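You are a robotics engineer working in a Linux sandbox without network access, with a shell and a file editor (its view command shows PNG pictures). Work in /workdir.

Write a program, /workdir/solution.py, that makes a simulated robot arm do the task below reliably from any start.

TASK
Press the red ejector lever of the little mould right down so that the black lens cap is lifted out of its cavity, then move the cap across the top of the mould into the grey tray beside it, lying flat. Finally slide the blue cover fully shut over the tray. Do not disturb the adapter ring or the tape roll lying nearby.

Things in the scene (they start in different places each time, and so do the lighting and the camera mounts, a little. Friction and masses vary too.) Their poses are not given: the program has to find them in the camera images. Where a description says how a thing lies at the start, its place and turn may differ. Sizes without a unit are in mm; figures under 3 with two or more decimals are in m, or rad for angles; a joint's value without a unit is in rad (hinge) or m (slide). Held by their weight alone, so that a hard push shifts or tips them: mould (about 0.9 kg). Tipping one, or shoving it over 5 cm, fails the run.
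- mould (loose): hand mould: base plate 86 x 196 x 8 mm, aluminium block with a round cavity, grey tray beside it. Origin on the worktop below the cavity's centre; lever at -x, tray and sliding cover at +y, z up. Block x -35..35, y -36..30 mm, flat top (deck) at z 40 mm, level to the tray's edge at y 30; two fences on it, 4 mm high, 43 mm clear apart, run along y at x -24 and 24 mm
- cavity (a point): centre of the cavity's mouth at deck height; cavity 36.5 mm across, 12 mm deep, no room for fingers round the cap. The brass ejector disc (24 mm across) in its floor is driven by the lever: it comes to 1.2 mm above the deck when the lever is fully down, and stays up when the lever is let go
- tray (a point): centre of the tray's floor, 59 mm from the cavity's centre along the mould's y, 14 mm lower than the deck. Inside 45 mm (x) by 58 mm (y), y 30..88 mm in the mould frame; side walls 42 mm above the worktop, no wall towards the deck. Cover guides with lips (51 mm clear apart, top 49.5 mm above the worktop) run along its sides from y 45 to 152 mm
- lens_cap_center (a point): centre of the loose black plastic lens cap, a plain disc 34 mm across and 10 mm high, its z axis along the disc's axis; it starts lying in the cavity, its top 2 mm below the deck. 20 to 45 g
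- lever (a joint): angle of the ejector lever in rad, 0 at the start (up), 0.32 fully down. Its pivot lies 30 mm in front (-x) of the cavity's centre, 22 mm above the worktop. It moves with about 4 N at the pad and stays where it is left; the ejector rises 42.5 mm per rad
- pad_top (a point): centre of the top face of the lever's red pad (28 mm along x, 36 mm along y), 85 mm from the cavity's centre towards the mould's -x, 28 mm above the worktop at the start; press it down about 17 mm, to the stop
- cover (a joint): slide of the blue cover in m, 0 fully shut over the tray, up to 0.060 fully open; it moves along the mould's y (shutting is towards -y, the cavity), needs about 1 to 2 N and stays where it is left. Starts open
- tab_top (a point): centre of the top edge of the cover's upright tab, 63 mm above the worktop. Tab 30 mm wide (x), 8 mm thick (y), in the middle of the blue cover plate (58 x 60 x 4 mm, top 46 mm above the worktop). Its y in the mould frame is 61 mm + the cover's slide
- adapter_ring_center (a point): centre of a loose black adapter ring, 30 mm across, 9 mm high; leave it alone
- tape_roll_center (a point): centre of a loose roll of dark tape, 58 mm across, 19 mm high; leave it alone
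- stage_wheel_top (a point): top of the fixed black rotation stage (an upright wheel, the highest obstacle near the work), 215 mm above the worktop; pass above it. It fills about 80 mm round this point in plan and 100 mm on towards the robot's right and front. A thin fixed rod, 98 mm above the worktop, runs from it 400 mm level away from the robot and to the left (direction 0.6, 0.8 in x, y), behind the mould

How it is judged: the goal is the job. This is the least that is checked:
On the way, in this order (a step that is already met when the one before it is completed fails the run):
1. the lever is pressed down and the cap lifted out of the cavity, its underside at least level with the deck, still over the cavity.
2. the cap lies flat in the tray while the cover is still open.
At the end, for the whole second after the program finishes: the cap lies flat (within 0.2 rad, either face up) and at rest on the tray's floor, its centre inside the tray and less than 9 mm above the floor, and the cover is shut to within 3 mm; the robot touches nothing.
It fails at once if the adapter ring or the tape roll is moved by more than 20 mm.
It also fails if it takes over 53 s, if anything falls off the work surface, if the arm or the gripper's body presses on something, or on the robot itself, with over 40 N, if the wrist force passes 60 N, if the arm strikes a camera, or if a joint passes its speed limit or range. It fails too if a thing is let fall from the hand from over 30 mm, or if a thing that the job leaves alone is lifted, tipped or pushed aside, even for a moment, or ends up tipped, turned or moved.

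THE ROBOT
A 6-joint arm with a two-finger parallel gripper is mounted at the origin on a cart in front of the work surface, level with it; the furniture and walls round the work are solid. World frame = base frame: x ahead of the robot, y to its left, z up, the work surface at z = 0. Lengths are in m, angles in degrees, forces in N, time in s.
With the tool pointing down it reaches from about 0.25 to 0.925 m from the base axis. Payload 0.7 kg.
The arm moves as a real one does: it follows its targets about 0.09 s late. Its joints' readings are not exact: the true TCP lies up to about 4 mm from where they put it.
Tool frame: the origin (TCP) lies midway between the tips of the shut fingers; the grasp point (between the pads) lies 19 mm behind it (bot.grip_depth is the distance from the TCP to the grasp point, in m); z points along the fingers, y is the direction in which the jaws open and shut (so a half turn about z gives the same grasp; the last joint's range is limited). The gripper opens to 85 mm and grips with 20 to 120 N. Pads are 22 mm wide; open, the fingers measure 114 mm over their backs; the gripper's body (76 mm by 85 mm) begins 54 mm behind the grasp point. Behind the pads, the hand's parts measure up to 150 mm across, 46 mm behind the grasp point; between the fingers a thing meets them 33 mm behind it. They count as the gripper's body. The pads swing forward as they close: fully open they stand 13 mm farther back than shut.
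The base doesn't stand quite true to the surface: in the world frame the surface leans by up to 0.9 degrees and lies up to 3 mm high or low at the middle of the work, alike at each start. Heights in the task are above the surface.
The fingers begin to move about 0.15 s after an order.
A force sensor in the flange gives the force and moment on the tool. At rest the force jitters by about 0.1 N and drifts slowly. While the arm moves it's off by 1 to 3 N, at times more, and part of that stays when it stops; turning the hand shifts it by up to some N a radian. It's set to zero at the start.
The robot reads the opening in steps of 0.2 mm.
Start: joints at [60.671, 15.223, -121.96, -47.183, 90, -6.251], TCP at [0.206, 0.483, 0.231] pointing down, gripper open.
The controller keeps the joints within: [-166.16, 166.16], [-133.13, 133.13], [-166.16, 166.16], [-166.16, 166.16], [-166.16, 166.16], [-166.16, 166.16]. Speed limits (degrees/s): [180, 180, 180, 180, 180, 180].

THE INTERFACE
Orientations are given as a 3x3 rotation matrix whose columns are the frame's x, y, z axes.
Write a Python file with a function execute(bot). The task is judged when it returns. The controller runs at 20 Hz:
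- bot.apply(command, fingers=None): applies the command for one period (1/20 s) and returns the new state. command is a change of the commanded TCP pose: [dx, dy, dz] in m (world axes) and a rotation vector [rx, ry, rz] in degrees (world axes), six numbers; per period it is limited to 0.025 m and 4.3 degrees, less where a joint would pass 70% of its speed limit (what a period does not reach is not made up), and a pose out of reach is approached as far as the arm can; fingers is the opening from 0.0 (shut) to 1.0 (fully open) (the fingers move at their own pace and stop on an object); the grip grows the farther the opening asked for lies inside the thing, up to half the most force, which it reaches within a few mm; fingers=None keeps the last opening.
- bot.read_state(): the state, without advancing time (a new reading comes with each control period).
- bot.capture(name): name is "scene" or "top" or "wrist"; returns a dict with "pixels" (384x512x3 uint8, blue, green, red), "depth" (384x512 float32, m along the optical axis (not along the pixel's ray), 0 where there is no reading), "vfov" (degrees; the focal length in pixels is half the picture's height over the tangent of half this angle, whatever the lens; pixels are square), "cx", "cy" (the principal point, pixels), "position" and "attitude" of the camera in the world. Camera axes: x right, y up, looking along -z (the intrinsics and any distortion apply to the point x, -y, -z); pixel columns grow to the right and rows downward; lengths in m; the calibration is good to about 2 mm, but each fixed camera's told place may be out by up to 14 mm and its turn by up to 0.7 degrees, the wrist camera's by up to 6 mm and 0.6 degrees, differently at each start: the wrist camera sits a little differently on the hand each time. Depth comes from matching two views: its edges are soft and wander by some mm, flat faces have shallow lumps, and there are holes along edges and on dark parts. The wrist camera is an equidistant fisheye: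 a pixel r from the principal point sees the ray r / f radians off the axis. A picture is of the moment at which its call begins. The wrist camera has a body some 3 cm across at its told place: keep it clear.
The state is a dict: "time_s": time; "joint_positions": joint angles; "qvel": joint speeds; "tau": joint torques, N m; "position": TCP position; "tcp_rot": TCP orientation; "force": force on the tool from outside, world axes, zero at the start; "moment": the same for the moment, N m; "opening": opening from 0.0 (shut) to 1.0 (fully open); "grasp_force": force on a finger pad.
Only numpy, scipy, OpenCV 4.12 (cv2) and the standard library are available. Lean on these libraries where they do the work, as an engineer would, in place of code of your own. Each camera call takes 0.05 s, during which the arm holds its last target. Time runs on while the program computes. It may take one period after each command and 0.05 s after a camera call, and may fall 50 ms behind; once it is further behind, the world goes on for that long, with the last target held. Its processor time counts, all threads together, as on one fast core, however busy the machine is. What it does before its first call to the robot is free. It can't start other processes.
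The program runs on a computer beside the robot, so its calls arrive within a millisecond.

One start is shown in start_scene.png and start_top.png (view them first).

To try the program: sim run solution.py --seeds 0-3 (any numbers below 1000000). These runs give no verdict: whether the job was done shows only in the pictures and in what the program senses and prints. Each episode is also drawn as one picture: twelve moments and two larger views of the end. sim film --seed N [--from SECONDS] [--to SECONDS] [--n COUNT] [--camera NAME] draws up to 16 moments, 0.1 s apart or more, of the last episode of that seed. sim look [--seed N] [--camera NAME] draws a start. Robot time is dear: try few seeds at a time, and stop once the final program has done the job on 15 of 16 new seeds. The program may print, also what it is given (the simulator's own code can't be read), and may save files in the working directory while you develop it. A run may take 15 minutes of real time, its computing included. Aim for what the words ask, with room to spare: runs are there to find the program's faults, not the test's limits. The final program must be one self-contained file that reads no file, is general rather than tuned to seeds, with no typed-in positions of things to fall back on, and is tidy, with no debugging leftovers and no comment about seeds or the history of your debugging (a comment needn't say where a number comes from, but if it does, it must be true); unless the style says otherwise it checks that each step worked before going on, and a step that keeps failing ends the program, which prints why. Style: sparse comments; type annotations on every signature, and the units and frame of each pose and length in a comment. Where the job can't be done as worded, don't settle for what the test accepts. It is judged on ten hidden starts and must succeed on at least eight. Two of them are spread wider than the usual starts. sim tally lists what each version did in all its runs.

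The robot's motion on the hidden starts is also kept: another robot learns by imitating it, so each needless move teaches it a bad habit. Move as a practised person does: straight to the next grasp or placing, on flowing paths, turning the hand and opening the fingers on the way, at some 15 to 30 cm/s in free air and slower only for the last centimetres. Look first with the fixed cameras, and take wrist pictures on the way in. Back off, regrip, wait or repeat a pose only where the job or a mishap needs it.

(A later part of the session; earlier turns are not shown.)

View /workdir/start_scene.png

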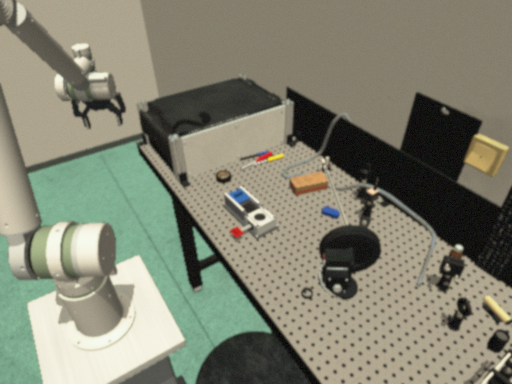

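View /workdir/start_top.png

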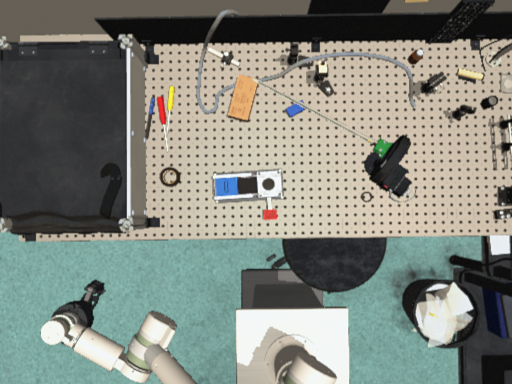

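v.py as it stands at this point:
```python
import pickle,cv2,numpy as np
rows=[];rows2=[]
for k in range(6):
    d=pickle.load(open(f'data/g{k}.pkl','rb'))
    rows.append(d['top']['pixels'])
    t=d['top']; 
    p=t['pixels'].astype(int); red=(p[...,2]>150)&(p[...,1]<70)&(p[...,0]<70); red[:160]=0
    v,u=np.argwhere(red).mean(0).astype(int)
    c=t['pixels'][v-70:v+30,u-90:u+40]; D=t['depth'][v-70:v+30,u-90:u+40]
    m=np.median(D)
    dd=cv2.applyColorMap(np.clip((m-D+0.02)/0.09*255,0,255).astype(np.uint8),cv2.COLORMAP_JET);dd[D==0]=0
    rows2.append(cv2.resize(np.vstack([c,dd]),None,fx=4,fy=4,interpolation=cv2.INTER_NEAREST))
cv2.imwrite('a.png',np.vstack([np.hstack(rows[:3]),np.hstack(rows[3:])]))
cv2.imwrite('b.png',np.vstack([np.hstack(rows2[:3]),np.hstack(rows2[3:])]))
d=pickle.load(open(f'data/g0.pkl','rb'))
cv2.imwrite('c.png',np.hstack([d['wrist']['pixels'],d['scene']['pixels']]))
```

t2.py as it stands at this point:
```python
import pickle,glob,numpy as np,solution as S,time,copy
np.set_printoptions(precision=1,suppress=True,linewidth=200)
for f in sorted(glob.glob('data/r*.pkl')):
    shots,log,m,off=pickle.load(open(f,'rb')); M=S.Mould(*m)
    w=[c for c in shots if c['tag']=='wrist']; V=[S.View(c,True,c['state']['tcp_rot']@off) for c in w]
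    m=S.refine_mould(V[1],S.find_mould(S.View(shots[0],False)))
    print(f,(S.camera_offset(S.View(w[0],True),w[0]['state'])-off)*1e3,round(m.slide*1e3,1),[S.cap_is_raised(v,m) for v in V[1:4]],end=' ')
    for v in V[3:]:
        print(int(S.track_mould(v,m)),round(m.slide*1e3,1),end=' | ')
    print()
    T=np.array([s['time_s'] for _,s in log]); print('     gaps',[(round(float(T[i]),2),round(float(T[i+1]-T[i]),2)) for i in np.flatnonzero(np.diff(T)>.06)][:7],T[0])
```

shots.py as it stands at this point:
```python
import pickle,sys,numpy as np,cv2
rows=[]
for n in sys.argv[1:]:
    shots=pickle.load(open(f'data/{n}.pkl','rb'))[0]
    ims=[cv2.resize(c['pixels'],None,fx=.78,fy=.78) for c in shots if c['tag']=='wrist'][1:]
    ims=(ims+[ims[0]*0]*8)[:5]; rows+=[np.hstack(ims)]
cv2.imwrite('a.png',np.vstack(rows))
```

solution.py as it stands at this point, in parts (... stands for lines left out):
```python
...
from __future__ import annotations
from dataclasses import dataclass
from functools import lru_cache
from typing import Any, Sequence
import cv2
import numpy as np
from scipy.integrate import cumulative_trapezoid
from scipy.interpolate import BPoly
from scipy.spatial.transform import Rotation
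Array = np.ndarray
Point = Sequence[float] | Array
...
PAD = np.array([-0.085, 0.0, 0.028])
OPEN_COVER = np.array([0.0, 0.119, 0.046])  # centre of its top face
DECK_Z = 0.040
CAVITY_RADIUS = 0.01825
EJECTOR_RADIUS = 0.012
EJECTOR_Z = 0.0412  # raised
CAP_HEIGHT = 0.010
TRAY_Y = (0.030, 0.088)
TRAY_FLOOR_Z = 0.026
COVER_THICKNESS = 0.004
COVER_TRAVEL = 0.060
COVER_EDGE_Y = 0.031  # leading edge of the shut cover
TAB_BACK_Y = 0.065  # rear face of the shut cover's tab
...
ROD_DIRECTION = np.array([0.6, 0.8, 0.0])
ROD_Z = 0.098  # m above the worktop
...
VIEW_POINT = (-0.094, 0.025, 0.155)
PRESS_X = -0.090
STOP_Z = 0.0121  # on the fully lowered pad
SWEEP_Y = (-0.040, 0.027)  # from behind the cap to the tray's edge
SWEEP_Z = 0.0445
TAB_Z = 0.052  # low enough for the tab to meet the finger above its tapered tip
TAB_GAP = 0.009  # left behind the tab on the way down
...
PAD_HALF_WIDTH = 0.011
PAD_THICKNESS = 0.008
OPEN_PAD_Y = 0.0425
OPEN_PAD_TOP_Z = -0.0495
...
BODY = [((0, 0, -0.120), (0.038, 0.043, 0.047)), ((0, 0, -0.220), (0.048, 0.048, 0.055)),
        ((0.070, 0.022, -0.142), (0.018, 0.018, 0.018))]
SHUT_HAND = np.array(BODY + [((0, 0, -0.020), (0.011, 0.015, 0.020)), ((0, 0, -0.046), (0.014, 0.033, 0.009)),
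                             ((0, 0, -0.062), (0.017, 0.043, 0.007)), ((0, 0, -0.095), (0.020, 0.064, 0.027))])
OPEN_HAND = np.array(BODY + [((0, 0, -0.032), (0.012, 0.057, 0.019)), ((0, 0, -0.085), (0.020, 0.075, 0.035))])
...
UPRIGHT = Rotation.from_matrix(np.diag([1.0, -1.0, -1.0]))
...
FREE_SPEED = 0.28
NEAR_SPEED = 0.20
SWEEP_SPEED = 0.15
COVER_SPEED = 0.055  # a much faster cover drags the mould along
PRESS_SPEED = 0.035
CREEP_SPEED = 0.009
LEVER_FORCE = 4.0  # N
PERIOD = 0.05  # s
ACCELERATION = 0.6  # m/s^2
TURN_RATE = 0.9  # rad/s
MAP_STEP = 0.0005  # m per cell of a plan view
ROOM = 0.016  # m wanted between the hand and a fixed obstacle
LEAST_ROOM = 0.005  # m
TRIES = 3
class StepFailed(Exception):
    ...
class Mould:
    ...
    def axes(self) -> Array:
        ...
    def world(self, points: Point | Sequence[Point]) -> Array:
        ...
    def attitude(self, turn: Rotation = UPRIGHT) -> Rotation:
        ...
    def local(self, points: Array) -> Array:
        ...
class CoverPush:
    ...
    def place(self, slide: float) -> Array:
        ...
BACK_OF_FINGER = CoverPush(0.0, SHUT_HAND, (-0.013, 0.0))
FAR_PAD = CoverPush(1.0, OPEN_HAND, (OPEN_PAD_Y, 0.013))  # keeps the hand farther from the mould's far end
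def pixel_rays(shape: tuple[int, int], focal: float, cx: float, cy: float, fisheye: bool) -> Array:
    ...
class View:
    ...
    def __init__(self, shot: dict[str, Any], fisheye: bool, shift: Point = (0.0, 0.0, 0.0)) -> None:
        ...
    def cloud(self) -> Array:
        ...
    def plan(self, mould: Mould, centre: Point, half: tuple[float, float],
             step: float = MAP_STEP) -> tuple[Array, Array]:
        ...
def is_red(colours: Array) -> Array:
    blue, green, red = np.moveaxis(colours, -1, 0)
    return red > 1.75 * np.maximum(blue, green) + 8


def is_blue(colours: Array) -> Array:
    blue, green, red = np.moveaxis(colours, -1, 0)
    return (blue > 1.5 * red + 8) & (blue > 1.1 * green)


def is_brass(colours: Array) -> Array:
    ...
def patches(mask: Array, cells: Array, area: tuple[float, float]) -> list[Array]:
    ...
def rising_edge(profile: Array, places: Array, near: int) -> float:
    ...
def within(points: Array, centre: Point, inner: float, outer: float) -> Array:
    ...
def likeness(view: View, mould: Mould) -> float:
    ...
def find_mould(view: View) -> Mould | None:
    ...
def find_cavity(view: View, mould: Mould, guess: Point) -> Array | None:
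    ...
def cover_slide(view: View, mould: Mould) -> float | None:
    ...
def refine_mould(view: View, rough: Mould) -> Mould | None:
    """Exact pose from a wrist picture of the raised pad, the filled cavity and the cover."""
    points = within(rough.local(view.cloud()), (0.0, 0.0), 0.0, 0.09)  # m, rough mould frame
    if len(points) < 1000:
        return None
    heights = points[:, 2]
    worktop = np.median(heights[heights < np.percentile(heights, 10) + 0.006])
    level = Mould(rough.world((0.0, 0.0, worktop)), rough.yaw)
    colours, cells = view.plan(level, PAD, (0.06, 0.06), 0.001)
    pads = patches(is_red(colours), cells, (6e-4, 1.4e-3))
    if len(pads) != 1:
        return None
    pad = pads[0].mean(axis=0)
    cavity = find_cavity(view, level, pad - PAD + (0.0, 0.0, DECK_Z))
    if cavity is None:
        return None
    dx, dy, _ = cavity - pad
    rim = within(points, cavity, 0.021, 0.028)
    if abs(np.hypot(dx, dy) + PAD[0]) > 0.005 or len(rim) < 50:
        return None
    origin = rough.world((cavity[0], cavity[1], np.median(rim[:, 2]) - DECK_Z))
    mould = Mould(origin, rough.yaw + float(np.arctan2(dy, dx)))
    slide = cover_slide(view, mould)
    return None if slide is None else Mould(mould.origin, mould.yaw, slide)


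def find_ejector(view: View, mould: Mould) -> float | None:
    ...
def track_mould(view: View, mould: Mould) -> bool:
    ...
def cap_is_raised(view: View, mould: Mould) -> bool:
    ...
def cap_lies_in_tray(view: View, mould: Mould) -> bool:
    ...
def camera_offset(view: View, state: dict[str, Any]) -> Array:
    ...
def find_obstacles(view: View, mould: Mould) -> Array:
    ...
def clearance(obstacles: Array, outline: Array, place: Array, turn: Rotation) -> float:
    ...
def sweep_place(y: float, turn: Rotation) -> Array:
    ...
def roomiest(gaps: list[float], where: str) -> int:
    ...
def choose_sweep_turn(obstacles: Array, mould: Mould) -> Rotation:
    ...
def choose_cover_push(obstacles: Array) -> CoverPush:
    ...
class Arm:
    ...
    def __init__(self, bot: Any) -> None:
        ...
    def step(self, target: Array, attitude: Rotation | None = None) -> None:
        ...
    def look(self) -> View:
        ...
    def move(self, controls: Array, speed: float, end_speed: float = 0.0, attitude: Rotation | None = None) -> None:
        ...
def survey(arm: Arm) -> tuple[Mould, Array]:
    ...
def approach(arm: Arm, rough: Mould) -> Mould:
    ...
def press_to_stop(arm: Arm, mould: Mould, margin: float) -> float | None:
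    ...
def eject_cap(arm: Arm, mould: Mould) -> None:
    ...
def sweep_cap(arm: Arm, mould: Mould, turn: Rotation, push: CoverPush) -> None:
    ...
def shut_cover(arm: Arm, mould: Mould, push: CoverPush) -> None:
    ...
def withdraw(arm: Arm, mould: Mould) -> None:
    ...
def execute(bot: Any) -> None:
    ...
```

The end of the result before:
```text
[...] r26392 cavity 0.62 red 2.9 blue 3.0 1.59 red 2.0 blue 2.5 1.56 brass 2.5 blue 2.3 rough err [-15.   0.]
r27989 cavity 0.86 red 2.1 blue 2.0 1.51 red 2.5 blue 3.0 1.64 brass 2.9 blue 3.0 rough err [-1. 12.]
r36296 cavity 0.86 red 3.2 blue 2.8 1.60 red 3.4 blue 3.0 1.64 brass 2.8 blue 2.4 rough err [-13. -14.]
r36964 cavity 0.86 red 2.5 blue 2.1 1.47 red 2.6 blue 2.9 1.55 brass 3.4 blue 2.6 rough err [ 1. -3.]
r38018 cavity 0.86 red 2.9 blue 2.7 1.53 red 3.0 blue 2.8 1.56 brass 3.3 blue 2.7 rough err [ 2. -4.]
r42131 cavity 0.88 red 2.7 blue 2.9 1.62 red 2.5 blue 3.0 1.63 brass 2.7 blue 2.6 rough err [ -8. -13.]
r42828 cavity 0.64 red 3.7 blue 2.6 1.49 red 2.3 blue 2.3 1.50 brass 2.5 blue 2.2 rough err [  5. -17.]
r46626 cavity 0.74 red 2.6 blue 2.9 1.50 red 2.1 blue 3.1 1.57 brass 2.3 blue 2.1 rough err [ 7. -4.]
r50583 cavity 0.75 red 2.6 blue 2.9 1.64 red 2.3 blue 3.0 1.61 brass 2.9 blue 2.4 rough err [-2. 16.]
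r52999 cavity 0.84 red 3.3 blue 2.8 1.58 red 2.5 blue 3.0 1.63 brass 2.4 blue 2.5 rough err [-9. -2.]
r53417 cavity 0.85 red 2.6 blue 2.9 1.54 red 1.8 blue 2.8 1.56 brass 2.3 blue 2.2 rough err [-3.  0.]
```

```bash
cd /workdir; cp solution.py prev.py; sed -i 's/red > 1.75 \* np.maximum/red > 1.45 * np.maximum/; s/(blue > 1.5 \* red + 8)/(blue > 1.25 * red + 8)/; s/(red > 1.5 \* blue + 8) \& (green > 1.25 \* blue)/(red > 1.35 * blue + 8) \& (green > 1.2 * blue)/; s/(6e-4, 1.4e-3)/(6e-4, 1.6e-3)/' solution.py; cat > t8.py <<'E'
import pickle,glob,numpy as np,cv2,solution as S,prev as Q
c=pickle.load(open('data/g0.pkl','rb'))['top']; D=[]
for f in sorted(glob.glob('looks/*.png')):
    d=dict(c,pixels=cv2.resize(cv2.imread(f),(512,384),interpolation=cv2.INTER_AREA)); a=S.find_mould(S.View(d,False)); b=Q.find_mould(Q.View(d,False))
    D.append((np.linalg.norm(a.origin-b.origin)*1e3,abs(np.degrees(a.yaw-b.yaw))))
print('top max diff',np.max(D,0))
for f in sorted(glob.glob('data/r*.pkl')):
    shots,log,m,off=pickle.load(open(f,'rb')); w=[c for c in shots if c['tag']=='wrist']; out=[]
    for L in(S,Q):
        V=[L.View(c,True,c['state']['tcp_rot']@off) for c in w]; m=L.refine_mould(V[1],L.find_mould(L.View(shots[0],False))); r=[*(m.origin*1e3),np.degrees(m.yaw),m.slide*1e3]
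        for v in V[3:]: r+=[100*L.track_mould(v,m),m.slide*1e3]
        out.append(r)
    print(f[5:11],np.abs(np.diff(out,axis=0)).max().round(2),'final',round(out[0][-1],1),end=' | ')
E
python3 t8.py; echo; awk 'length>120' solution.py; cat solution.py
```

```text
top max diff [1.15520672 0.57173821]
r14514 0.14 final -0.1 | r15596 0.57 final -0.5 | r21202 0.07 final -0.8 | r22408 0.13 final -0.3 | r23715 0.18 final 0.3 | r24540 0.32 final -0.8 | r25466 0.4 final -0.1 | r26392 0.18 final -0.4 | r27989 0.1 final 0.1 | r36296 0.27 final -0.1 | r36964 0.27 final -0.2 | r38018 0.16 final -0.1 | r42131 0.37 final 0.7 | r42828 0.05 final -0.3 | r46626 0.07 final -0.1 | r50583 0.14 final -0.3 | r52999 0.35 final 2.7 | r53417 0.18 final -0.5 | 
"""Eject the lens cap from the hand mould, slide it into the tray and shut the cover.

All three are done by pushing with the fingertips. Units: m, rad, N, s.
World frame: the robot's base. Tool frame: origin at the TCP, z along the fingers, jaws along y.
Mould frame: origin on the worktop below the cavity, lever at -x, tray at +y, z up.
Places passed to `Mould.world` or `View.plan` are in m in the mould frame.
"""
from __future__ import annotations

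from dataclasses import dataclass
from functools import lru_cache
from typing import Any, Sequence

import cv2
import numpy as np
from scipy.integrate import cumulative_trapezoid
from scipy.interpolate import BPoly
from scipy.spatial.transform import Rotation

Array = np.ndarray
Point = Sequence[float] | Array

# The mould: m, mould frame.
PAD = np.array([-0.085, 0.0, 0.028])
OPEN_COVER = np.array([0.0, 0.119, 0.046])  # centre of its top face
DECK_Z = 0.040
CAVITY_RADIUS = 0.01825
EJECTOR_RADIUS = 0.012
EJECTOR_Z = 0.0412  # raised
CAP_HEIGHT = 0.010
TRAY_Y = (0.030, 0.088)
TRAY_FLOOR_Z = 0.026
COVER_THICKNESS = 0.004
COVER_TRAVEL = 0.060
COVER_EDGE_Y = 0.031  # leading edge of the shut cover
TAB_BACK_Y = 0.065  # rear face of the shut cover's tab

# The fixed rod: world frame.
ROD_DIRECTION = np.array([0.6, 0.8, 0.0])
ROD_Z = 0.098  # m above the worktop

# Fingertip places: m, mould frame.
VIEW_POINT = (-0.094, 0.025, 0.155)
PRESS_X = -0.090
STOP_Z = 0.0121  # on the fully lowered pad
SWEEP_Y = (-0.040, 0.027)  # from behind the cap to the tray's edge
SWEEP_Z = 0.0445
TAB_Z = 0.052  # low enough for the tab to meet the finger above its tapered tip
TAB_GAP = 0.009  # left behind the tab on the way down

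# The hand: m, tool frame.
PAD_HALF_WIDTH = 0.011
PAD_THICKNESS = 0.008
OPEN_PAD_Y = 0.0425
OPEN_PAD_TOP_Z = -0.0495
# Outlines as boxes of (centre, half size): body, wrist and camera, then the fingers and their links.
BODY = [((0, 0, -0.120), (0.038, 0.043, 0.047)), ((0, 0, -0.220), (0.048, 0.048, 0.055)),
        ((0.070, 0.022, -0.142), (0.018, 0.018, 0.018))]
SHUT_HAND = np.array(BODY + [((0, 0, -0.020), (0.011, 0.015, 0.020)), ((0, 0, -0.046), (0.014, 0.033, 0.009)),
                             ((0, 0, -0.062), (0.017, 0.043, 0.007)), ((0, 0, -0.095), (0.020, 0.064, 0.027))])
OPEN_HAND = np.array(BODY + [((0, 0, -0.032), (0.012, 0.057, 0.019)), ((0, 0, -0.085), (0.020, 0.075, 0.035))])
# Tool frame in the mould frame: fingers down, jaws along y, camera on the side away from the lever.
UPRIGHT = Rotation.from_matrix(np.diag([1.0, -1.0, -1.0]))

# Speeds: m/s.
FREE_SPEED = 0.28
NEAR_SPEED = 0.20
SWEEP_SPEED = 0.15
COVER_SPEED = 0.055  # a much faster cover drags the mould along
PRESS_SPEED = 0.035
CREEP_SPEED = 0.009

LEVER_FORCE = 4.0  # N
PERIOD = 0.05  # s
ACCELERATION = 0.6  # m/s^2
TURN_RATE = 0.9  # rad/s
MAP_STEP = 0.0005  # m per cell of a plan view
ROOM = 0.016  # m wanted between the hand and a fixed obstacle
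LEAST_ROOM = 0.005  # m
TRIES = 3


class StepFailed(Exception):
    """A step of the job could not be done."""


@dataclass
class Mould:
    """The mould's origin (m) and yaw (rad) in the world frame, and how far its cover is open (m)."""

    origin: Array
    yaw: float
    slide: float = 0.0

    @property
    def axes(self) -> Array:
        return Rotation.from_euler("z", self.yaw).as_matrix()

    def world(self, points: Point | Sequence[Point]) -> Array:
        """Mould frame to world frame, m."""
        return np.asarray(points) @ self.axes.T + self.origin

    def attitude(self, turn: Rotation = UPRIGHT) -> Rotation:
        """An orientation in the mould frame, turned into the world frame."""
        return Rotation.from_euler("z", self.yaw) * turn

    def local(self, points: Array) -> Array:
        """World frame to mould frame, m."""
        return (points - self.origin) @ self.axes


@dataclass(frozen=True)
class CoverPush:
    """A way to push the tab with the hand upright."""

    fingers: float  # opening: 0 shut, 1 open
    outline: Array  # m, tool frame
    reach: tuple[float, float]  # y and z from the TCP to the tip of the pushing face: m, mould frame

    def place(self, slide: float) -> Array:
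        """The TCP (m, mould frame) that holds the cover at this slide (m)."""
        return np.array([0.0, TAB_BACK_Y + slide - self.reach[0], TAB_Z - self.reach[1]])


BACK_OF_FINGER = CoverPush(0.0, SHUT_HAND, (-0.013, 0.0))
FAR_PAD = CoverPush(1.0, OPEN_HAND, (OPEN_PAD_Y, 0.013))  # keeps the hand farther from the mould's far end


@lru_cache(maxsize=None)
def pixel_rays(shape: tuple[int, int], focal: float, cx: float, cy: float, fisheye: bool) -> Array:
    """Each pixel's ray in the camera frame, scaled to unit depth."""
    u, v = np.meshgrid(np.arange(shape[1]) - cx, np.arange(shape[0]) - cy)
    radius = np.maximum(np.hypot(u, v), 1e-6)
    scale = np.tan(radius / focal) / radius if fisheye else 1 / focal
    return np.dstack([u * scale, -v * scale, -np.ones(shape)])


class View:
    """One picture; `shift` (m, world frame) corrects the camera's told place."""

    def __init__(self, shot: dict[str, Any], fisheye: bool, shift: Point = (0.0, 0.0, 0.0)) -> None:
        self.pixels, self.depth, self.attitude = shot["pixels"], shot["depth"], shot["attitude"]
        self.position = shot["position"] + np.asarray(shift)  # m, world frame
        self.centre = (float(shot["cx"]), float(shot["cy"]))  # pixels
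        self.focal = float(self.depth.shape[0] / 2 / np.tan(np.radians(shot["vfov"]) / 2))  # pixels
        self.fisheye = fisheye

    def cloud(self) -> Array:
        """Every other depth reading as a point: m, world frame."""
        rays = pixel_rays(self.depth.shape, self.focal, *self.centre, self.fisheye)[:, ::2]
        depth = self.depth[:, ::2]
        return (rays * depth[..., None])[depth > 0] @ self.attitude.T + self.position

    def plan(self, mould: Mould, centre: Point, half: tuple[float, float],
             step: float = MAP_STEP) -> tuple[Array, Array]:
        """Plan view of a level rectangle: its colours and its cells' places (all in m, mould frame)."""
        x, y = np.meshgrid(*(np.arange(-h, h + step / 2, step) for h in half), indexing="ij")
        cells = np.dstack([x, y, np.zeros_like(x)]) + np.asarray(centre)
        right, up, back = np.moveaxis((mould.world(cells) - self.position) @ self.attitude, -1, 0)
        radius = np.maximum(np.hypot(right, up), 1e-9)
        scale = self.focal * (np.arctan2(radius, -back) / radius if self.fisheye else -1 / back)
        u, v = np.float32([self.centre[0] + scale * right, self.centre[1] - scale * up])
        colours = cv2.remap(self.pixels, u, v, cv2.INTER_LINEAR, borderMode=cv2.BORDER_REPLICATE)
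        return colours.astype(np.float32), cells


def is_red(colours: Array) -> Array:
    blue, green, red = np.moveaxis(colours, -1, 0)
    return red > 1.45 * np.maximum(blue, green) + 8


def is_blue(colours: Array) -> Array:
    blue, green, red = np.moveaxis(colours, -1, 0)
    return (blue > 1.25 * red + 8) & (blue > 1.1 * green)


def is_brass(colours: Array) -> Array:
    blue, green, red = np.moveaxis(colours, -1, 0)
    return (red > 1.35 * blue + 8) & (green > 1.2 * blue)


def patches(mask: Array, cells: Array, area: tuple[float, float]) -> list[Array]:
    """The cells (m, their own frame) of each region whose area lies within `area` (m^2)."""
    closed = cv2.morphologyEx(mask.astype(np.uint8), cv2.MORPH_CLOSE, np.ones((3, 3), np.uint8))
    count, labels, stats, _ = cv2.connectedComponentsWithStats(closed)
    areas = stats[:, cv2.CC_STAT_AREA] * (cells[1, 0, 0] - cells[0, 0, 0]) ** 2
    return [cells[labels == k] for k in range(1, count) if area[0] < areas[k] < area[1]]


def rising_edge(profile: Array, places: Array, near: int) -> float:
    """The place (m, frame of `places`) near an index where a profile is halfway up its step."""
    window = slice(max(near - 6, 0), near + 5)
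    values = np.maximum.accumulate(profile[window])
    return float(np.interp((values[0] + values[-1]) / 2, values, places[window]))


def within(points: Array, centre: Point, inner: float, outer: float) -> Array:
    """The points whose distance from `centre` in plan lies between two radii (m, all in one frame)."""
    distance = np.hypot(points[:, 0] - centre[0], points[:, 1] - centre[1])
    return points[(distance >= inner) & (distance < outer)]


def likeness(view: View, mould: Mould) -> float:
    """How well a pose explains the pad, the open cover and the dark cap in the deck: up to 3."""
    pad, _ = view.plan(mould, PAD, (0.010, 0.014), 0.002)
    cover, _ = view.plan(mould, OPEN_COVER, (0.018, 0.022), 0.002)
    block, cells = view.plan(mould, (0.0, 0.0, DECK_Z), (0.028, 0.028), 0.002)
    radius = np.hypot(cells[..., 0], cells[..., 1])
    contrast = 1 - block[radius < 0.012].mean() / (block[radius > 0.023].mean() + 1)
    return float(is_red(pad).mean() + is_blue(cover).mean() + contrast)


def find_mould(view: View) -> Mould | None:
    """Rough pose from a fixed camera: the red and blue patches that best make up a mould."""
    middle, span = (OPEN_COVER + PAD) / 2, OPEN_COVER - PAD  # m, mould frame
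    # The worktop within the arm's reach: m, world frame.
    colours, cells = view.plan(Mould(np.zeros(3), 0.0), (0.55, 0.0, middle[2]), (0.35, 0.55), 0.003)
    covers = [patch.mean(axis=0) for patch in patches(is_blue(colours), cells, (1e-3, 5e-3))]
    poses = []
    for pad in (patch.mean(axis=0) for patch in patches(is_red(colours), cells, (4e-4, 2e-3))):
        for cover in covers:
            dx, dy, _ = cover - pad
            if abs(np.hypot(dx, dy) - np.hypot(*span[:2])) < 0.025:
                pose = Mould(np.zeros(3), float(np.arctan2(dy, dx) - np.arctan2(span[1], span[0])))
                pose.origin = (pad + cover) / 2 - pose.world(middle)
                poses.append(pose)
    best = max(poses, key=lambda pose: likeness(view, pose), default=None)
    return best if best is not None and likeness(view, best) > 1.8 else None


def find_cavity(view: View, mould: Mould, guess: Point) -> Array | None:
    """Centre of the dark, filled cavity in the bright deck near `guess` (m, mould frame)."""
    radius, band, reach = CAVITY_RADIUS - 0.0005, 0.003, 0.015  # m
    n = round((radius + band) / MAP_STEP)
    offset = np.hypot(*np.mgrid[-n:n + 1, -n:n + 1]) * MAP_STEP - radius
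    outside, inside = (offset > 0) & (offset < band), (offset < 0) & (offset > -band)
    kernel = (outside / outside.sum() - inside / inside.sum()).astype(np.float32)
    colours, cells = view.plan(mould, guess, (reach + n * MAP_STEP,) * 2)
    contrast = cv2.matchTemplate(np.log(colours.mean(axis=2) + 5), kernel, cv2.TM_CCORR)
    _, best, _, (column, row) = cv2.minMaxLoc(contrast)
    return cells[row + n, column + n] if best > 0.25 else None


def cover_slide(view: View, mould: Mould) -> float | None:
    """How far (m) the cover stands open, from its leading edge."""
    colours, cells = view.plan(mould, (0.010, 0.065, OPEN_COVER[2]), (0.008, 0.05))
    covered = np.flatnonzero(is_blue(colours).mean(axis=0) > 0.4)
    if len(covered) < 10:
        return None
    blueness = (colours[..., 0] - colours[..., 2]).mean(axis=0)
    edge = rising_edge(blueness, cells[0, :, 1], covered[0])  # m, mould frame
    _, eye_y, eye_z = mould.local(view.position)
    front_face = COVER_THICKNESS * max(edge - eye_y, 0.0) / (eye_z - OPEN_COVER[2])  # m of it seen in plan
    return edge + front_face - COVER_EDGE_Y


def refine_mould(view: View, rough: Mould) -> Mould | None:
    """Exact pose from a wrist picture of the raised pad, the filled cavity and the cover."""
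    points = within(rough.local(view.cloud()), (0.0, 0.0), 0.0, 0.09)  # m, rough mould frame
    if len(points) < 1000:
        return None
    heights = points[:, 2]
    worktop = np.median(heights[heights < np.percentile(heights, 10) + 0.006])
    level = Mould(rough.world((0.0, 0.0, worktop)), rough.yaw)
    colours, cells = view.plan(level, PAD, (0.06, 0.06), 0.001)
    pads = patches(is_red(colours), cells, (6e-4, 1.6e-3))
    if len(pads) != 1:
        return None
    pad = pads[0].mean(axis=0)
    cavity = find_cavity(view, level, pad - PAD + (0.0, 0.0, DECK_Z))
    if cavity is None:
        return None
    dx, dy, _ = cavity - pad
    rim = within(points, cavity, 0.021, 0.028)
    if abs(np.hypot(dx, dy) + PAD[0]) > 0.005 or len(rim) < 50:
        return None
    origin = rough.world((cavity[0], cavity[1], np.median(rim[:, 2]) - DECK_Z))
    mould = Mould(origin, rough.yaw + float(np.arctan2(dy, dx)))
    slide = cover_slide(view, mould)
    return None if slide is None else Mould(mould.origin, mould.yaw, slide)


def find_ejector(view: View, mould: Mould) -> float | None:
    """The y (m, mould frame) of the bare brass ejector, by its -y edge, where its side does not show."""
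    colours, cells = view.plan(mould, (0.0, -0.012, EJECTOR_Z), (0.002, 0.040))
    brass = np.flatnonzero(is_brass(colours).mean(axis=0) > 0.5)
    runs = np.split(brass, np.flatnonzero(np.diff(brass) > 2) + 1)
    discs = [run for run in runs if 0.020 < len(run) * MAP_STEP < 0.038]
    if len(discs) != 1:
        return None
    yellowness = (colours[..., 2] - colours[..., 0]).mean(axis=0)
    return rising_edge(yellowness, cells[0, :, 1], discs[0][0]) + EJECTOR_RADIUS


def track_mould(view: View, mould: Mould) -> bool:
    """Updates the mould's place along its y, and the cover's slide; whether both were seen."""
    shift = find_ejector(view, mould)
    if shift is not None:
        mould.origin = mould.world((0.0, shift, 0.0))
    slide = cover_slide(view, mould)
    if slide is not None:
        mould.slide = slide
    return shift is not None and slide is not None


def cap_is_raised(view: View, mould: Mould) -> bool:
    """Whether the cap's top stands a whole cap's height over the deck beside it."""
    points = mould.local(view.cloud())  # m, mould frame
    points = points[(np.abs(points[:, 0]) < 0.018) & (np.abs(points[:, 2] - DECK_Z) < 0.018)]
    top, deck = within(points, (0.0, 0.0), 0.0, 0.012), within(points, (0.0, 0.0), 0.023, 0.029)
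    if min(len(top), len(deck)) < 20:
        return False
    return bool(np.median(top[:, 2]) - np.median(deck[:, 2]) > CAP_HEIGHT)


def cap_lies_in_tray(view: View, mould: Mould) -> bool:
    """Whether the tray holds a level face at the height of a cap lying on its floor."""
    points = mould.local(view.cloud())  # m, mould frame
    x, y, z = points.T
    far_end = min(TRAY_Y[1], COVER_EDGE_Y + mould.slide)  # m, mould frame
    raised = points[(np.abs(x) < 0.019) & (y > TRAY_Y[0] + 0.003) & (y < far_end - 0.004)
                    & (z > TRAY_FLOOR_Z + 0.004) & (z < TAB_Z - 0.004)]
    if len(raised) < 100:
        return False
    centre = np.median(raised, axis=0)
    face = within(raised[np.abs(raised[:, 2] - centre[2]) < 0.004], centre, 0.0, 0.011)
    if len(face) < 50:
        return False
    plane, *_ = np.linalg.lstsq(np.c_[face[:, :2] - centre[:2], np.ones(len(face))], face[:, 2], rcond=None)
    return bool(np.hypot(*plane[:2]) < 0.15 and abs(plane[2] - TRAY_FLOOR_Z - CAP_HEIGHT) < 0.004)


def camera_offset(view: View, state: dict[str, Any]) -> Array:
    """Correction (m, tool frame) that puts the open finger pads where they really are."""
    points = (view.cloud() - state["position"]) @ state["tcp_rot"]  # m, tool frame
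    x, y, z = points.T
    pads = points[(np.abs(x) < 0.025) & (np.abs(y) < 0.065) & (z > -0.042) & (z < -0.024)]
    left, right = pads[pads[:, 1] < 0, 1], pads[pads[:, 1] > 0, 1]
    if min(len(left), len(right)) < 50:
        raise StepFailed("the wrist camera does not see the fingers")
    middle = (np.percentile(left, 70) + np.percentile(right, 15)) / 2  # between the inner faces
    side = np.percentile(pads[:, 0], 85) - PAD_HALF_WIDTH
    face = z[(np.abs(x - side) < 0.009) & (np.abs(y - middle + OPEN_PAD_Y) < 0.001) & (z > -0.07) & (z < 0)]
    return -np.array([side, middle, np.percentile(face, 10) - OPEN_PAD_TOP_Z])


def find_obstacles(view: View, mould: Mould) -> Array:
    """Points (m, mould frame) on the tall things and the rod near the mould, from the top camera."""
    points = within(mould.local(view.cloud()), (0.0, 0.0), 0.0, 0.33)
    points[:, 2] -= np.median(within(points, (0.0, 0.0), 0.0, 0.15)[:, 2])
    tall = points[points[:, 2] > ROD_Z + 0.015]
    obstacles = [tall * (1.0, 1.0, share) for share in np.linspace(0.4, 1.0, 5)]
    # Depth blurs the thin rod towards the worktop: take the longest line of raised points in its direction.
    raised = points[(points[:, 2] > 0.058) & (points[:, 2] <= ROD_Z + 0.015)]
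    eye = mould.local(view.position)
    raised = eye + (raised - eye) * ((ROD_Z - eye[2]) / (raised[:, 2:] - eye[2]))
    along = ROD_DIRECTION @ mould.axes
    across = np.cross(along, (0.0, 0.0, 1.0))
    lines = [raised[np.abs(raised @ across - offset) < 0.007] for offset in np.arange(-0.1, 0.2, 0.005)]
    lengths = [len(np.unique(np.round(line @ along, 2))) * 0.01 for line in lines]  # m
    if max(lengths) > 0.12:
        foot = np.median(lines[int(np.argmax(lengths))] @ across) * across + (0.0, 0.0, ROD_Z)
        obstacles.append(foot + np.arange(-0.2, 0.3, 0.003)[:, None] * along)
    return np.vstack(obstacles)


def clearance(obstacles: Array, outline: Array, place: Array, turn: Rotation) -> float:
    """Distance (m) from the obstacles to the hand at a TCP pose (m, mould frame)."""
    points = (within(obstacles, place, 0.0, 0.18) - place) @ turn.as_matrix()  # m, tool frame
    beyond = np.maximum(np.abs(points[:, None] - outline[:, 0]) - outline[:, 1], 0.0)
    return float(np.linalg.norm(beyond, axis=2).min(initial=1.0))


def sweep_place(y: float, turn: Rotation) -> Array:
    """The TCP (m, mould frame) that puts the lowest part of the turned fingertips on the sweep's line."""
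    across = np.linspace(-PAD_HALF_WIDTH, PAD_HALF_WIDTH, 11)
    tip = turn.apply([(x, side * PAD_THICKNESS, 0.0) for x in across for side in (-1, 1)])
    lowest = tip[:, 2].min()
    centre = tip[tip[:, 2] < lowest + 0.004].mean(axis=0)
    return np.array([-centre[0], y - centre[1], SWEEP_Z - lowest])


def roomiest(gaps: list[float], where: str) -> int:
    """Index of the first choice with ample room, or else of the one with the most; gaps in m."""
    if max(gaps) < LEAST_ROOM:
        raise StepFailed(f"there is no room for the hand {where}")
    return int(np.argmax(np.minimum(gaps, ROOM)))


def choose_sweep_turn(obstacles: Array, mould: Mould) -> Rotation:
    """The hand behind the cap (mould frame): upright, or turned along the rod and leaning away from it."""
    along = ROD_DIRECTION @ mould.axes
    parallel = np.arctan2(along[1], along[0]) - np.pi / 2  # rad
    choices = [(0.0, 0.0), (0.5, 0.0), (1.0, 0.0), (1.0, 0.3), (1.0, 0.45), (1.0, 0.6), (1.0, 0.75)]
    turns = [Rotation.from_rotvec(-lean * along) * Rotation.from_euler("z", share * parallel) * UPRIGHT
             for share, lean in choices]
    gaps = [clearance(obstacles, SHUT_HAND, sweep_place(SWEEP_Y[0], turn), turn) for turn in turns]
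    return turns[roomiest(gaps, "behind the cap")]


def choose_cover_push(obstacles: Array) -> CoverPush:
    pushes = [BACK_OF_FINGER, FAR_PAD]
    gaps = [clearance(obstacles, push.outline, push.place(COVER_TRAVEL + TAB_GAP), UPRIGHT) for push in pushes]
    return pushes[roomiest(gaps, "behind the cover's tab")]


class Arm:
    """Keeps the commanded TCP pose and moves it along smooth curves."""

    def __init__(self, bot: Any) -> None:
        self.bot = bot
        self.state = bot.read_state()
        self.target = self.state["position"].copy()  # m, world frame
        self.attitude = Rotation.from_matrix(self.state["tcp_rot"])  # tool frame in the world frame
        self.velocity = np.zeros(3)  # m/s, world frame
        self.fingers = 0.0  # opening: 0 shut, 1 open
        self.camera_offset = np.zeros(3)  # m, tool frame
        self.upward_forces: list[float] = []  # N, one per period

    def step(self, target: Array, attitude: Rotation | None = None) -> None:
        """One period towards a TCP place (m, world frame)."""
        attitude = self.attitude if attitude is None else attitude
        turn = (attitude * self.attitude.inv()).as_rotvec(degrees=True)
        self.state = self.bot.apply(np.r_[target - self.target, turn], self.fingers)
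        self.target, self.attitude = target, attitude
        self.upward_forces.append(float(self.state["force"][2]))

    def look(self) -> View:
        return View(self.bot.capture("wrist"), True, self.state["tcp_rot"] @ self.camera_offset)

    def move(self, controls: Array, speed: float, end_speed: float = 0.0, attitude: Rotation | None = None) -> None:
        """Flows on along a Bezier curve with these further control points (m, world frame; m/s)."""
        start_speed = float(np.linalg.norm(self.velocity))
        lead = [self.target + 0.15 * self.velocity] if start_speed > 0 else []
        bezier = BPoly(np.vstack([self.target, *lead, controls])[:, None], [0, 1])
        u = np.linspace(0, 1, 200)
        path, tangent, bend = bezier(u), bezier(u, 1), bezier(u, 2)
        rate = np.linalg.norm(tangent, axis=1) + 1e-9
        way = cumulative_trapezoid(rate, u, initial=0)
        curvature = np.linalg.norm(np.cross(tangent, bend), axis=1) / rate ** 3
        # Squared speed limits along the way, then the fastest profile that accelerates gently under them.
        limits = np.minimum(speed ** 2, 2 * ACCELERATION / (curvature + 1e-6))
        limits[[0, -1]] = max(start_speed, 0.005) ** 2, max(end_speed, 0.005) ** 2
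        speeds = np.sqrt((limits + 2 * ACCELERATION * np.abs(way[:, None] - way)).min(axis=1))
        times = np.r_[0, np.cumsum(2 * np.diff(way) / (speeds[1:] + speeds[:-1]))]
        start = self.attitude
        turn = np.zeros(3) if attitude is None else (attitude * start.inv()).as_rotvec()
        duration = max(times[-1], np.linalg.norm(turn) / TURN_RATE)
        for share in np.linspace(0, 1, max(2, round(duration / PERIOD)) + 1)[1:]:
            place = np.array([np.interp(share * times[-1], times, axis) for axis in path.T])
            self.step(place, Rotation.from_rotvec(turn * share ** 2 * (3 - 2 * share)) * start)
        self.velocity = tangent[-1] / rate[-1] * end_speed


def survey(arm: Arm) -> tuple[Mould, Array]:
    """The mould's rough pose, and the obstacles round it (m, mould frame)."""
    for _ in range(TRIES):
        view = View(arm.bot.capture("top"), False)
        mould = find_mould(view)
        if mould is not None:
            return mould, find_obstacles(view, mould)
    raise StepFailed("the top camera does not show the mould")


def approach(arm: Arm, rough: Mould) -> Mould:
    """Swings in over the lever and locates the mould on the way down."""
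    view_point = rough.world(VIEW_POINT)  # m, world frame
    swing = view_point + 0.15 * (arm.target - view_point)  # m, world frame
    swing[2] = arm.target[2]
    arm.move(np.array([swing, view_point]), FREE_SPEED, 0.15, rough.attitude())
    for _ in range(TRIES):
        mould = refine_mould(arm.look(), rough)
        if mould is not None:
            return mould
        arm.move(np.array([arm.target + (0.0, 0.0, 0.04)]), NEAR_SPEED)
    raise StepFailed("the wrist camera does not show the lever, the cavity and the cover")


def press_to_stop(arm: Arm, mould: Mould, margin: float) -> float | None:
    """Pushes down until the force exceeds the lever's own by `margin` (N).

    Returns the TCP's height at the stop (m, mould frame), or None if no stop was felt.
    """
    forces = arm.upward_forces
    free = np.median(forces[-8:])  # N
    slow_z, touched = STOP_Z + 0.003, False  # m, mould frame
    arm.velocity = np.zeros(3)  # the next curve starts from rest
    while (z := mould.local(arm.target)[2]) > STOP_Z - 0.009 and forces[-1] < free + 15:
        arm.step(arm.target - (0.0, 0.0, PERIOD * (PRESS_SPEED if z > slow_z else CREEP_SPEED)))
        height = float(mould.local(arm.state["position"])[2])
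        if not touched and min(forces[-2:]) > free + 2:
            slow_z, touched = max(height - 0.010, STOP_Z + 0.002), True
        elif z <= slow_z and forces[-1] > max(np.median(forces[-7:-2]), free + LEVER_FORCE) + margin:
            return height
    return None


def eject_cap(arm: Arm, mould: Mould) -> None:
    """Presses the lever right down, and checks the cap while rising from the pad."""
    for attempt in range(TRIES):
        arm.move(mould.world([(PRESS_X, 0.0, 0.075), (PRESS_X, 0.0, PAD[2] + 0.006)]), NEAR_SPEED, PRESS_SPEED,
                 mould.attitude())
        stop = press_to_stop(arm, mould, 2.0 + attempt)
        if stop is not None and abs(stop - STOP_Z) < 0.006:
            # Touch gives the height better than the camera does.
            mould.origin[2] += stop - STOP_Z
            arm.camera_offset[2] -= stop - STOP_Z
        arm.move(mould.world([(PRESS_X, 0.0, 0.040)]), NEAR_SPEED, 0.13)
        if cap_is_raised(arm.look(), mould):
            return
    raise StepFailed("the lever does not lift the cap out of the cavity")


def sweep_cap(arm: Arm, mould: Mould, turn: Rotation, push: CoverPush) -> None:
    """Slides the cap off the deck into the tray and carries on over the tab, to behind it."""
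    start = sweep_place(SWEEP_Y[0], turn)  # m, mould frame
    over_start = start + turn.apply((0.0, 0.0, -0.028)) - (0.0, 0.004, 0.0)  # m, mould frame
    for attempt in range(TRIES):
        if attempt:
            arm.move(np.array([arm.target + (0.0, 0.0, 0.045)]), NEAR_SPEED, 0.1)
            arm.fingers = 0.0
        arm.move(mould.world([(-0.04, SWEEP_Y[0], 0.085), over_start, start]), NEAR_SPEED, 0.0, mould.attitude(turn))
        arm.move(mould.world([sweep_place(SWEEP_Y[1] + 0.004 * attempt, turn)]), SWEEP_SPEED, SWEEP_SPEED)
        arm.fingers = push.fingers
        behind = push.place(mould.slide + TAB_GAP)  # m, mould frame
        # Fingers that open on the way need more time to reach past the tab.
        arm.move(mould.world([(0.0, 0.055, 0.088), (0.0, behind[1], 0.088), (0.0, behind[1] + 0.003, 0.080), behind]),
                 0.13 if push.fingers else FREE_SPEED, 0.0, mould.attitude())
        for _ in range(2):
            view = arm.look()
            track_mould(view, mould)
            if cap_lies_in_tray(view, mould):
                return
    raise StepFailed("the cap does not lie flat in the tray")


def shut_cover(arm: Arm, mould: Mould, push: CoverPush) -> None:
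    """Pushes the tab home. The mould slips before the stop can be felt, so this goes by eye."""
    start = mould.origin.copy()  # m, world frame
    goal = push.place(0.0)  # m, mould frame
    arm.move(mould.world([push.place(mould.slide / 2)]), COVER_SPEED, COVER_SPEED)
    seen = track_mould(arm.look(), mould)
    for attempt in range(TRIES):
        if seen:
            goal[1] = mould.local(arm.state["position"])[1] - mould.slide
        dragged = np.linalg.norm(mould.origin - start)  # m
        if dragged > 0.010 and dragged + mould.slide > 0.045:
            raise StepFailed("the mould slides instead of its cover")
        speed = COVER_SPEED / (3 if attempt or dragged > 0.004 else 1)
        arm.move(mould.world([goal - (0.0, 0.0015, 0.0)]), speed)
        for _ in range(2):  # the arm lags its target
            arm.step(arm.target)
        seen = track_mould(arm.look(), mould)
        if seen and mould.slide < 0.0015:
            return
    raise StepFailed(f"the cover is not seen to shut ({mould.slide * 1000:.1f} mm left)")


def withdraw(arm: Arm, mould: Mould) -> None:
    """Backs the fingertips off the tab and lifts them clear."""
    back = arm.target + 0.006 * mould.axes[:, 1]  # m, world frame
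    arm.move(np.array([back, back + (0.0, 0.0, 0.04)]), NEAR_SPEED)


def execute(bot: Any) -> None:
    arm = Arm(bot)
    try:
        rough, obstacles = survey(arm)
        turn, push = choose_sweep_turn(obstacles, rough), choose_cover_push(obstacles)
        arm.camera_offset = camera_offset(arm.look(), arm.state)
        mould = approach(arm, rough)
        try:
            eject_cap(arm, mould)
            sweep_cap(arm, mould, turn, push)
            shut_cover(arm, mould, push)
        finally:
            withdraw(arm, mould)
        print(f"Done: the cap lies flat in the tray and the cover is shut (seen {mould.slide * 1000:+.1f} mm).")
    except StepFailed as reason:
        print(f"Stopped: {reason}.")
```

```bash
cd /workdir; cat > t9.py <<'E'
import pickle,numpy as np,re
src=open('solution.py').read().replace("    return bool(np.median(top","    print('rise %.1f'%((np.median(top[:,2])-np.median(deck[:,2]))*1e3),len(top),len(deck),end=' ')\n    return bool(np.median(top").replace("    return bool(np.hypot(*plane","    print('tilt %.3f z %.1f'%(np.hypot(*plane[:2]),plane[2]*1e3),len(face),(centre*1e3).round())\n    return bool(np.hypot(*plane")
open('dbg.py','w').write(src); import dbg as S
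for n in 'r14514 r15596 r24540 r25466 r38018 r53417'.split():
    shots,log,m,off=pickle.load(open(f'data/{n}.pkl','rb')); w=[c for c in shots if c['tag']=='wrist']; V=[S.View(c,True,c['state']['tcp_rot']@off) for c in w]
    m=S.refine_mould(V[1],S.find_mould(S.View(shots[0],False))); S.cap_is_raised(V[2],m); S.track_mould(V[3],m); S.cap_lies_in_tray(V[3],m)
E
python3 t9.py
```

```text
rise 12.0 1910 1537 tilt 0.017 z 37.3 730 [ 3. 57. 37.]
rise 11.9 1856 1432 tilt 0.009 z 37.0 535 [ 2. 54. 37.]
rise 12.0 1960 1586 tilt 0.025 z 37.3 515 [ 2. 55. 37.]
rise 12.0 1960 1604 tilt 0.027 z 37.0 568 [-1. 58. 37.]
rise 11.9 1789 1358 tilt 0.012 z 37.3 525 [-2. 57. 37.]
rise 12.0 1812 1378 tilt 0.007 z 37.4 807 [ 1. 58. 37.]
```

```bash
cd /workdir; python3 - <<'E'
s=open('solution.py').read()
s=s.replace('''np.median(deck[:, 2]) > CAP_HEIGHT)''','''np.median(deck[:, 2]) > CAP_HEIGHT + 0.001)''')
s=s.replace('''"""Whether the cap's top stands a whole cap's height over the deck beside it."""''','''"""Whether the cap stands wholly above the deck beside it, as it does with the lever right down."""''')
s=s.replace('''    across = np.linspace(-PAD_HALF_WIDTH, PAD_HALF_WIDTH, 11)
    tip = turn.apply([(x, side * PAD_THICKNESS, 0.0) for x in across for side in (-1, 1)])
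''','''    across = np.linspace(-PAD_HALF_WIDTH, PAD_HALF_WIDTH, 11)  # m, tool frame
    tip = turn.apply([(x, side * PAD_THICKNESS, 0.0) for x in across for side in (-1, 1)])  # m, mould axes
''')
s=s.replace('''(1.0, 0.6), (1.0, 0.75)]
''','''(1.0, 0.6), (1.0, 0.75)]  # share, rad
''')
open('solution.py','w').write(s)
E
awk 'length>120' solution.py; sim run solution.py --seeds 500-507 | grep -v 'drawn\|printed'
```

```text
seed 500: ran (9.55 s)
  peaks (forces smoothed over 0.04 s; joint_speed as a share of its limit): {'wrist_N': 9.03, 'joint_speed': 0.28}
    Done: the cap lies flat in the tray and the cover is shut (seen -0.3 mm).
seed 501: ran (9.85 s)
  peaks (forces smoothed over 0.04 s; joint_speed as a share of its limit): {'wrist_N': 8.69, 'joint_speed': 0.27}
    Done: the cap lies flat in the tray and the cover is shut (seen +0.2 mm).
seed 502: ran (10.3 s)
  peaks (forces smoothed over 0.04 s; joint_speed as a share of its limit): {'wrist_N': 8.57, 'joint_speed': 0.22}
    Done: the cap lies flat in the tray and the cover is shut (seen +0.0 mm).
seed 503: ran (10.0 s)
  peaks (forces smoothed over 0.04 s; joint_speed as a share of its limit): {'wrist_N': 8.97, 'joint_speed': 0.28}
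    Done: the cap lies flat in the tray and the cover is shut (seen -0.0 mm).
seed 504: ran (10.15 s)
  peaks (forces smoothed over 0.04 s; joint_speed as a share of its limit): {'wrist_N': 8.84, 'joint_speed': 0.22}
    Done: the cap lies flat in the tray and the cover is shut (seen -0.4 mm).
seed 505: ran (9.95 s)
  peaks (forces smoothed over 0.04 s; joint_speed as a share of its limit): {'wrist_N': 8.8, 'joint_speed': 0.23}
    Done: the cap lies flat in the tray and the cover is shut (seen -0.2 mm).
seed 506: ran (9.8 s)
  peaks (forces smoothed over 0.04 s; joint_speed as a share of its limit): {'wrist_N': 8.71, 'joint_speed': 0.27}
    Done: the cap lies flat in the tray and the cover is shut (seen +0.3 mm).
seed 507: ran (10.15 s)
  peaks (forces smoothed over 0.04 s; joint_speed as a share of its limit): {'wrist_N': 8.72, 'joint_speed': 0.26}
    Done: the cap lies flat in the tray and the cover is shut (seen -0.7 mm).
8 run
```

```bash
cd /workdir; sim run solution.py --seeds 508-515 | grep -v 'drawn\|printed'; sim tally | tail -4; python3 - <<'E'
import cv2,glob,numpy as np
ims=[]
for s in range(500,516):
    f=sorted(glob.glob(f'pics/film_*_{s}.png'))[-1]; I=cv2.imread(f); im=np.hstack([I[830:1010,160:460],cv2.resize(I[760:980,740:1110],(200,180))]); cv2.putText(im,str(s),(5,20),0,.7,(0,255,255),2); ims.append(im)
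cv2.imwrite('a.png',np.vstack([np.hstack(ims[i:i+4]) for i in range(0,16,4)]))
E
```

View /workdir/a.png

```text
seed 508: ran (9.65 s)
  peaks (forces smoothed over 0.04 s; joint_speed as a share of its limit): {'wrist_N': 9.15, 'joint_speed': 0.21}
    Done: the cap lies flat in the tray and the cover is shut (seen +0.6 mm).
seed 509: ran (9.9 s)
  peaks (forces smoothed over 0.04 s; joint_speed as a share of its limit): {'wrist_N': 8.63, 'joint_speed': 0.28}
    Done: the cap lies flat in the tray and the cover is shut (seen +0.2 mm).
seed 510: ran (9.85 s)
  peaks (forces smoothed over 0.04 s; joint_speed as a share of its limit): {'wrist_N': 8.72, 'joint_speed': 0.26}
    Done: the cap lies flat in the tray and the cover is shut (seen -0.0 mm).
seed 511: ran (9.75 s)
  peaks (forces smoothed over 0.04 s; joint_speed as a share of its limit): {'wrist_N': 8.98, 'joint_speed': 0.26}
    Done: the cap lies flat in the tray and the cover is shut (seen +0.3 mm).
seed 512: ran (9.95 s)
  peaks (forces smoothed over 0.04 s; joint_speed as a share of its limit): {'wrist_N': 9.01, 'joint_speed': 0.22}
    Done: the cap lies flat in the tray and the cover is shut (seen +0.5 mm).
seed 513: ran (9.5 s)
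  peaks (forces smoothed over 0.04 s; joint_speed as a share of its limit): {'wrist_N': 9.34, 'joint_speed': 0.3}
    Done: the cap lies flat in the tray and the cover is shut (seen -0.3 mm).
seed 514: ran (9.8 s)
  peaks (forces smoothed over 0.04 s; joint_speed as a share of its limit): {'wrist_N': 9.12, 'joint_speed': 0.31}
    Done: the cap lies flat in the tray and the cover is shut (seen -0.2 mm).
seed 515: ran (10.2 s)
  peaks (forces smoothed over 0.04 s; joint_speed as a share of its limit): {'wrist_N': 9.63, 'joint_speed': 0.24}
    Done: the cap lies flat in the tray and the cover is shut (seen -0.6 mm).
8 run
version 8, solution.py: 8 runs, on seeds 100-107; peak wrist force 27 N, highest fall 2 mm, largest shift of a thing to be left alone 0 mm
version 9, solution.py: 16 runs, on seeds 200-215; peak wrist force 79 N, highest fall 2 mm, largest shift of a thing to be left alone 0 mm
version 10, grab.py: 2 runs, on seeds 208,215; peak wrist force 0 N, highest fall 0 mm, largest shift of a thing to be left alone 0 mm
version 11, solution.py as it stands: 16 runs, on seeds 500-515; peak wrist force 10 N, highest fall 3 mm, largest shift of a thing to be left alone 0 mm
```

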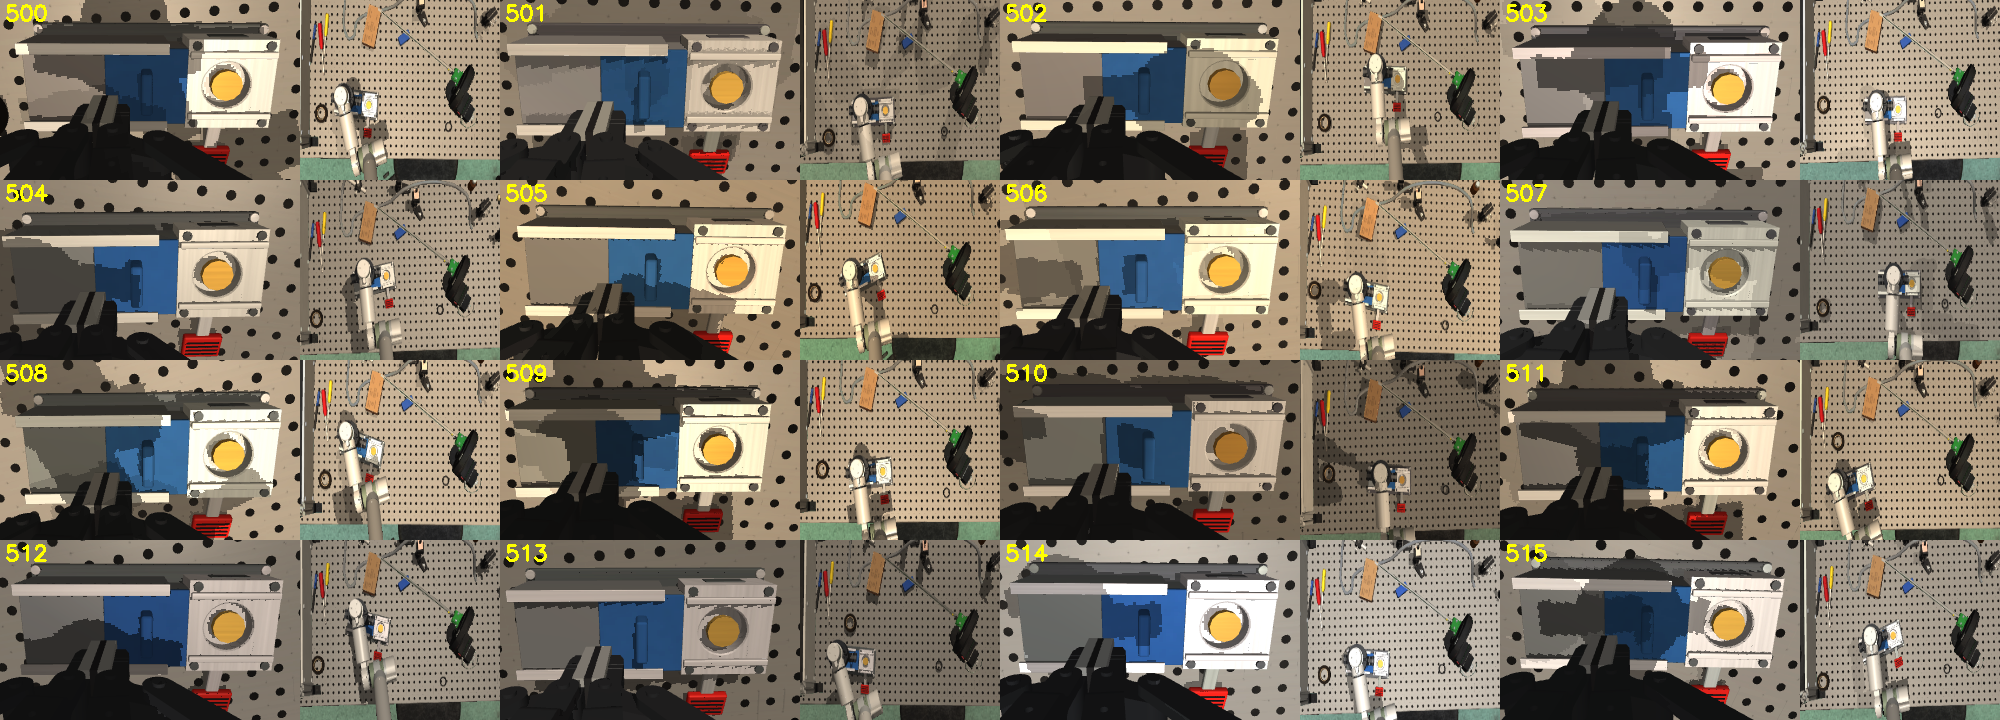

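```bash
cd /workdir; rm -rf data looks __pycache__ a.png b.png c.png o.txt o2.txt $(ls *.py | grep -v '^solution.py$'); ls; sim tally | tail -1
```

```text
pics
solution.py
start_scene.png
start_top.png
version 11, solution.py as it stands: 16 runs, on seeds 500-515; peak wrist force 10 N, highest fall 3 mm, largest shift of a thing to be left alone 0 mm
```

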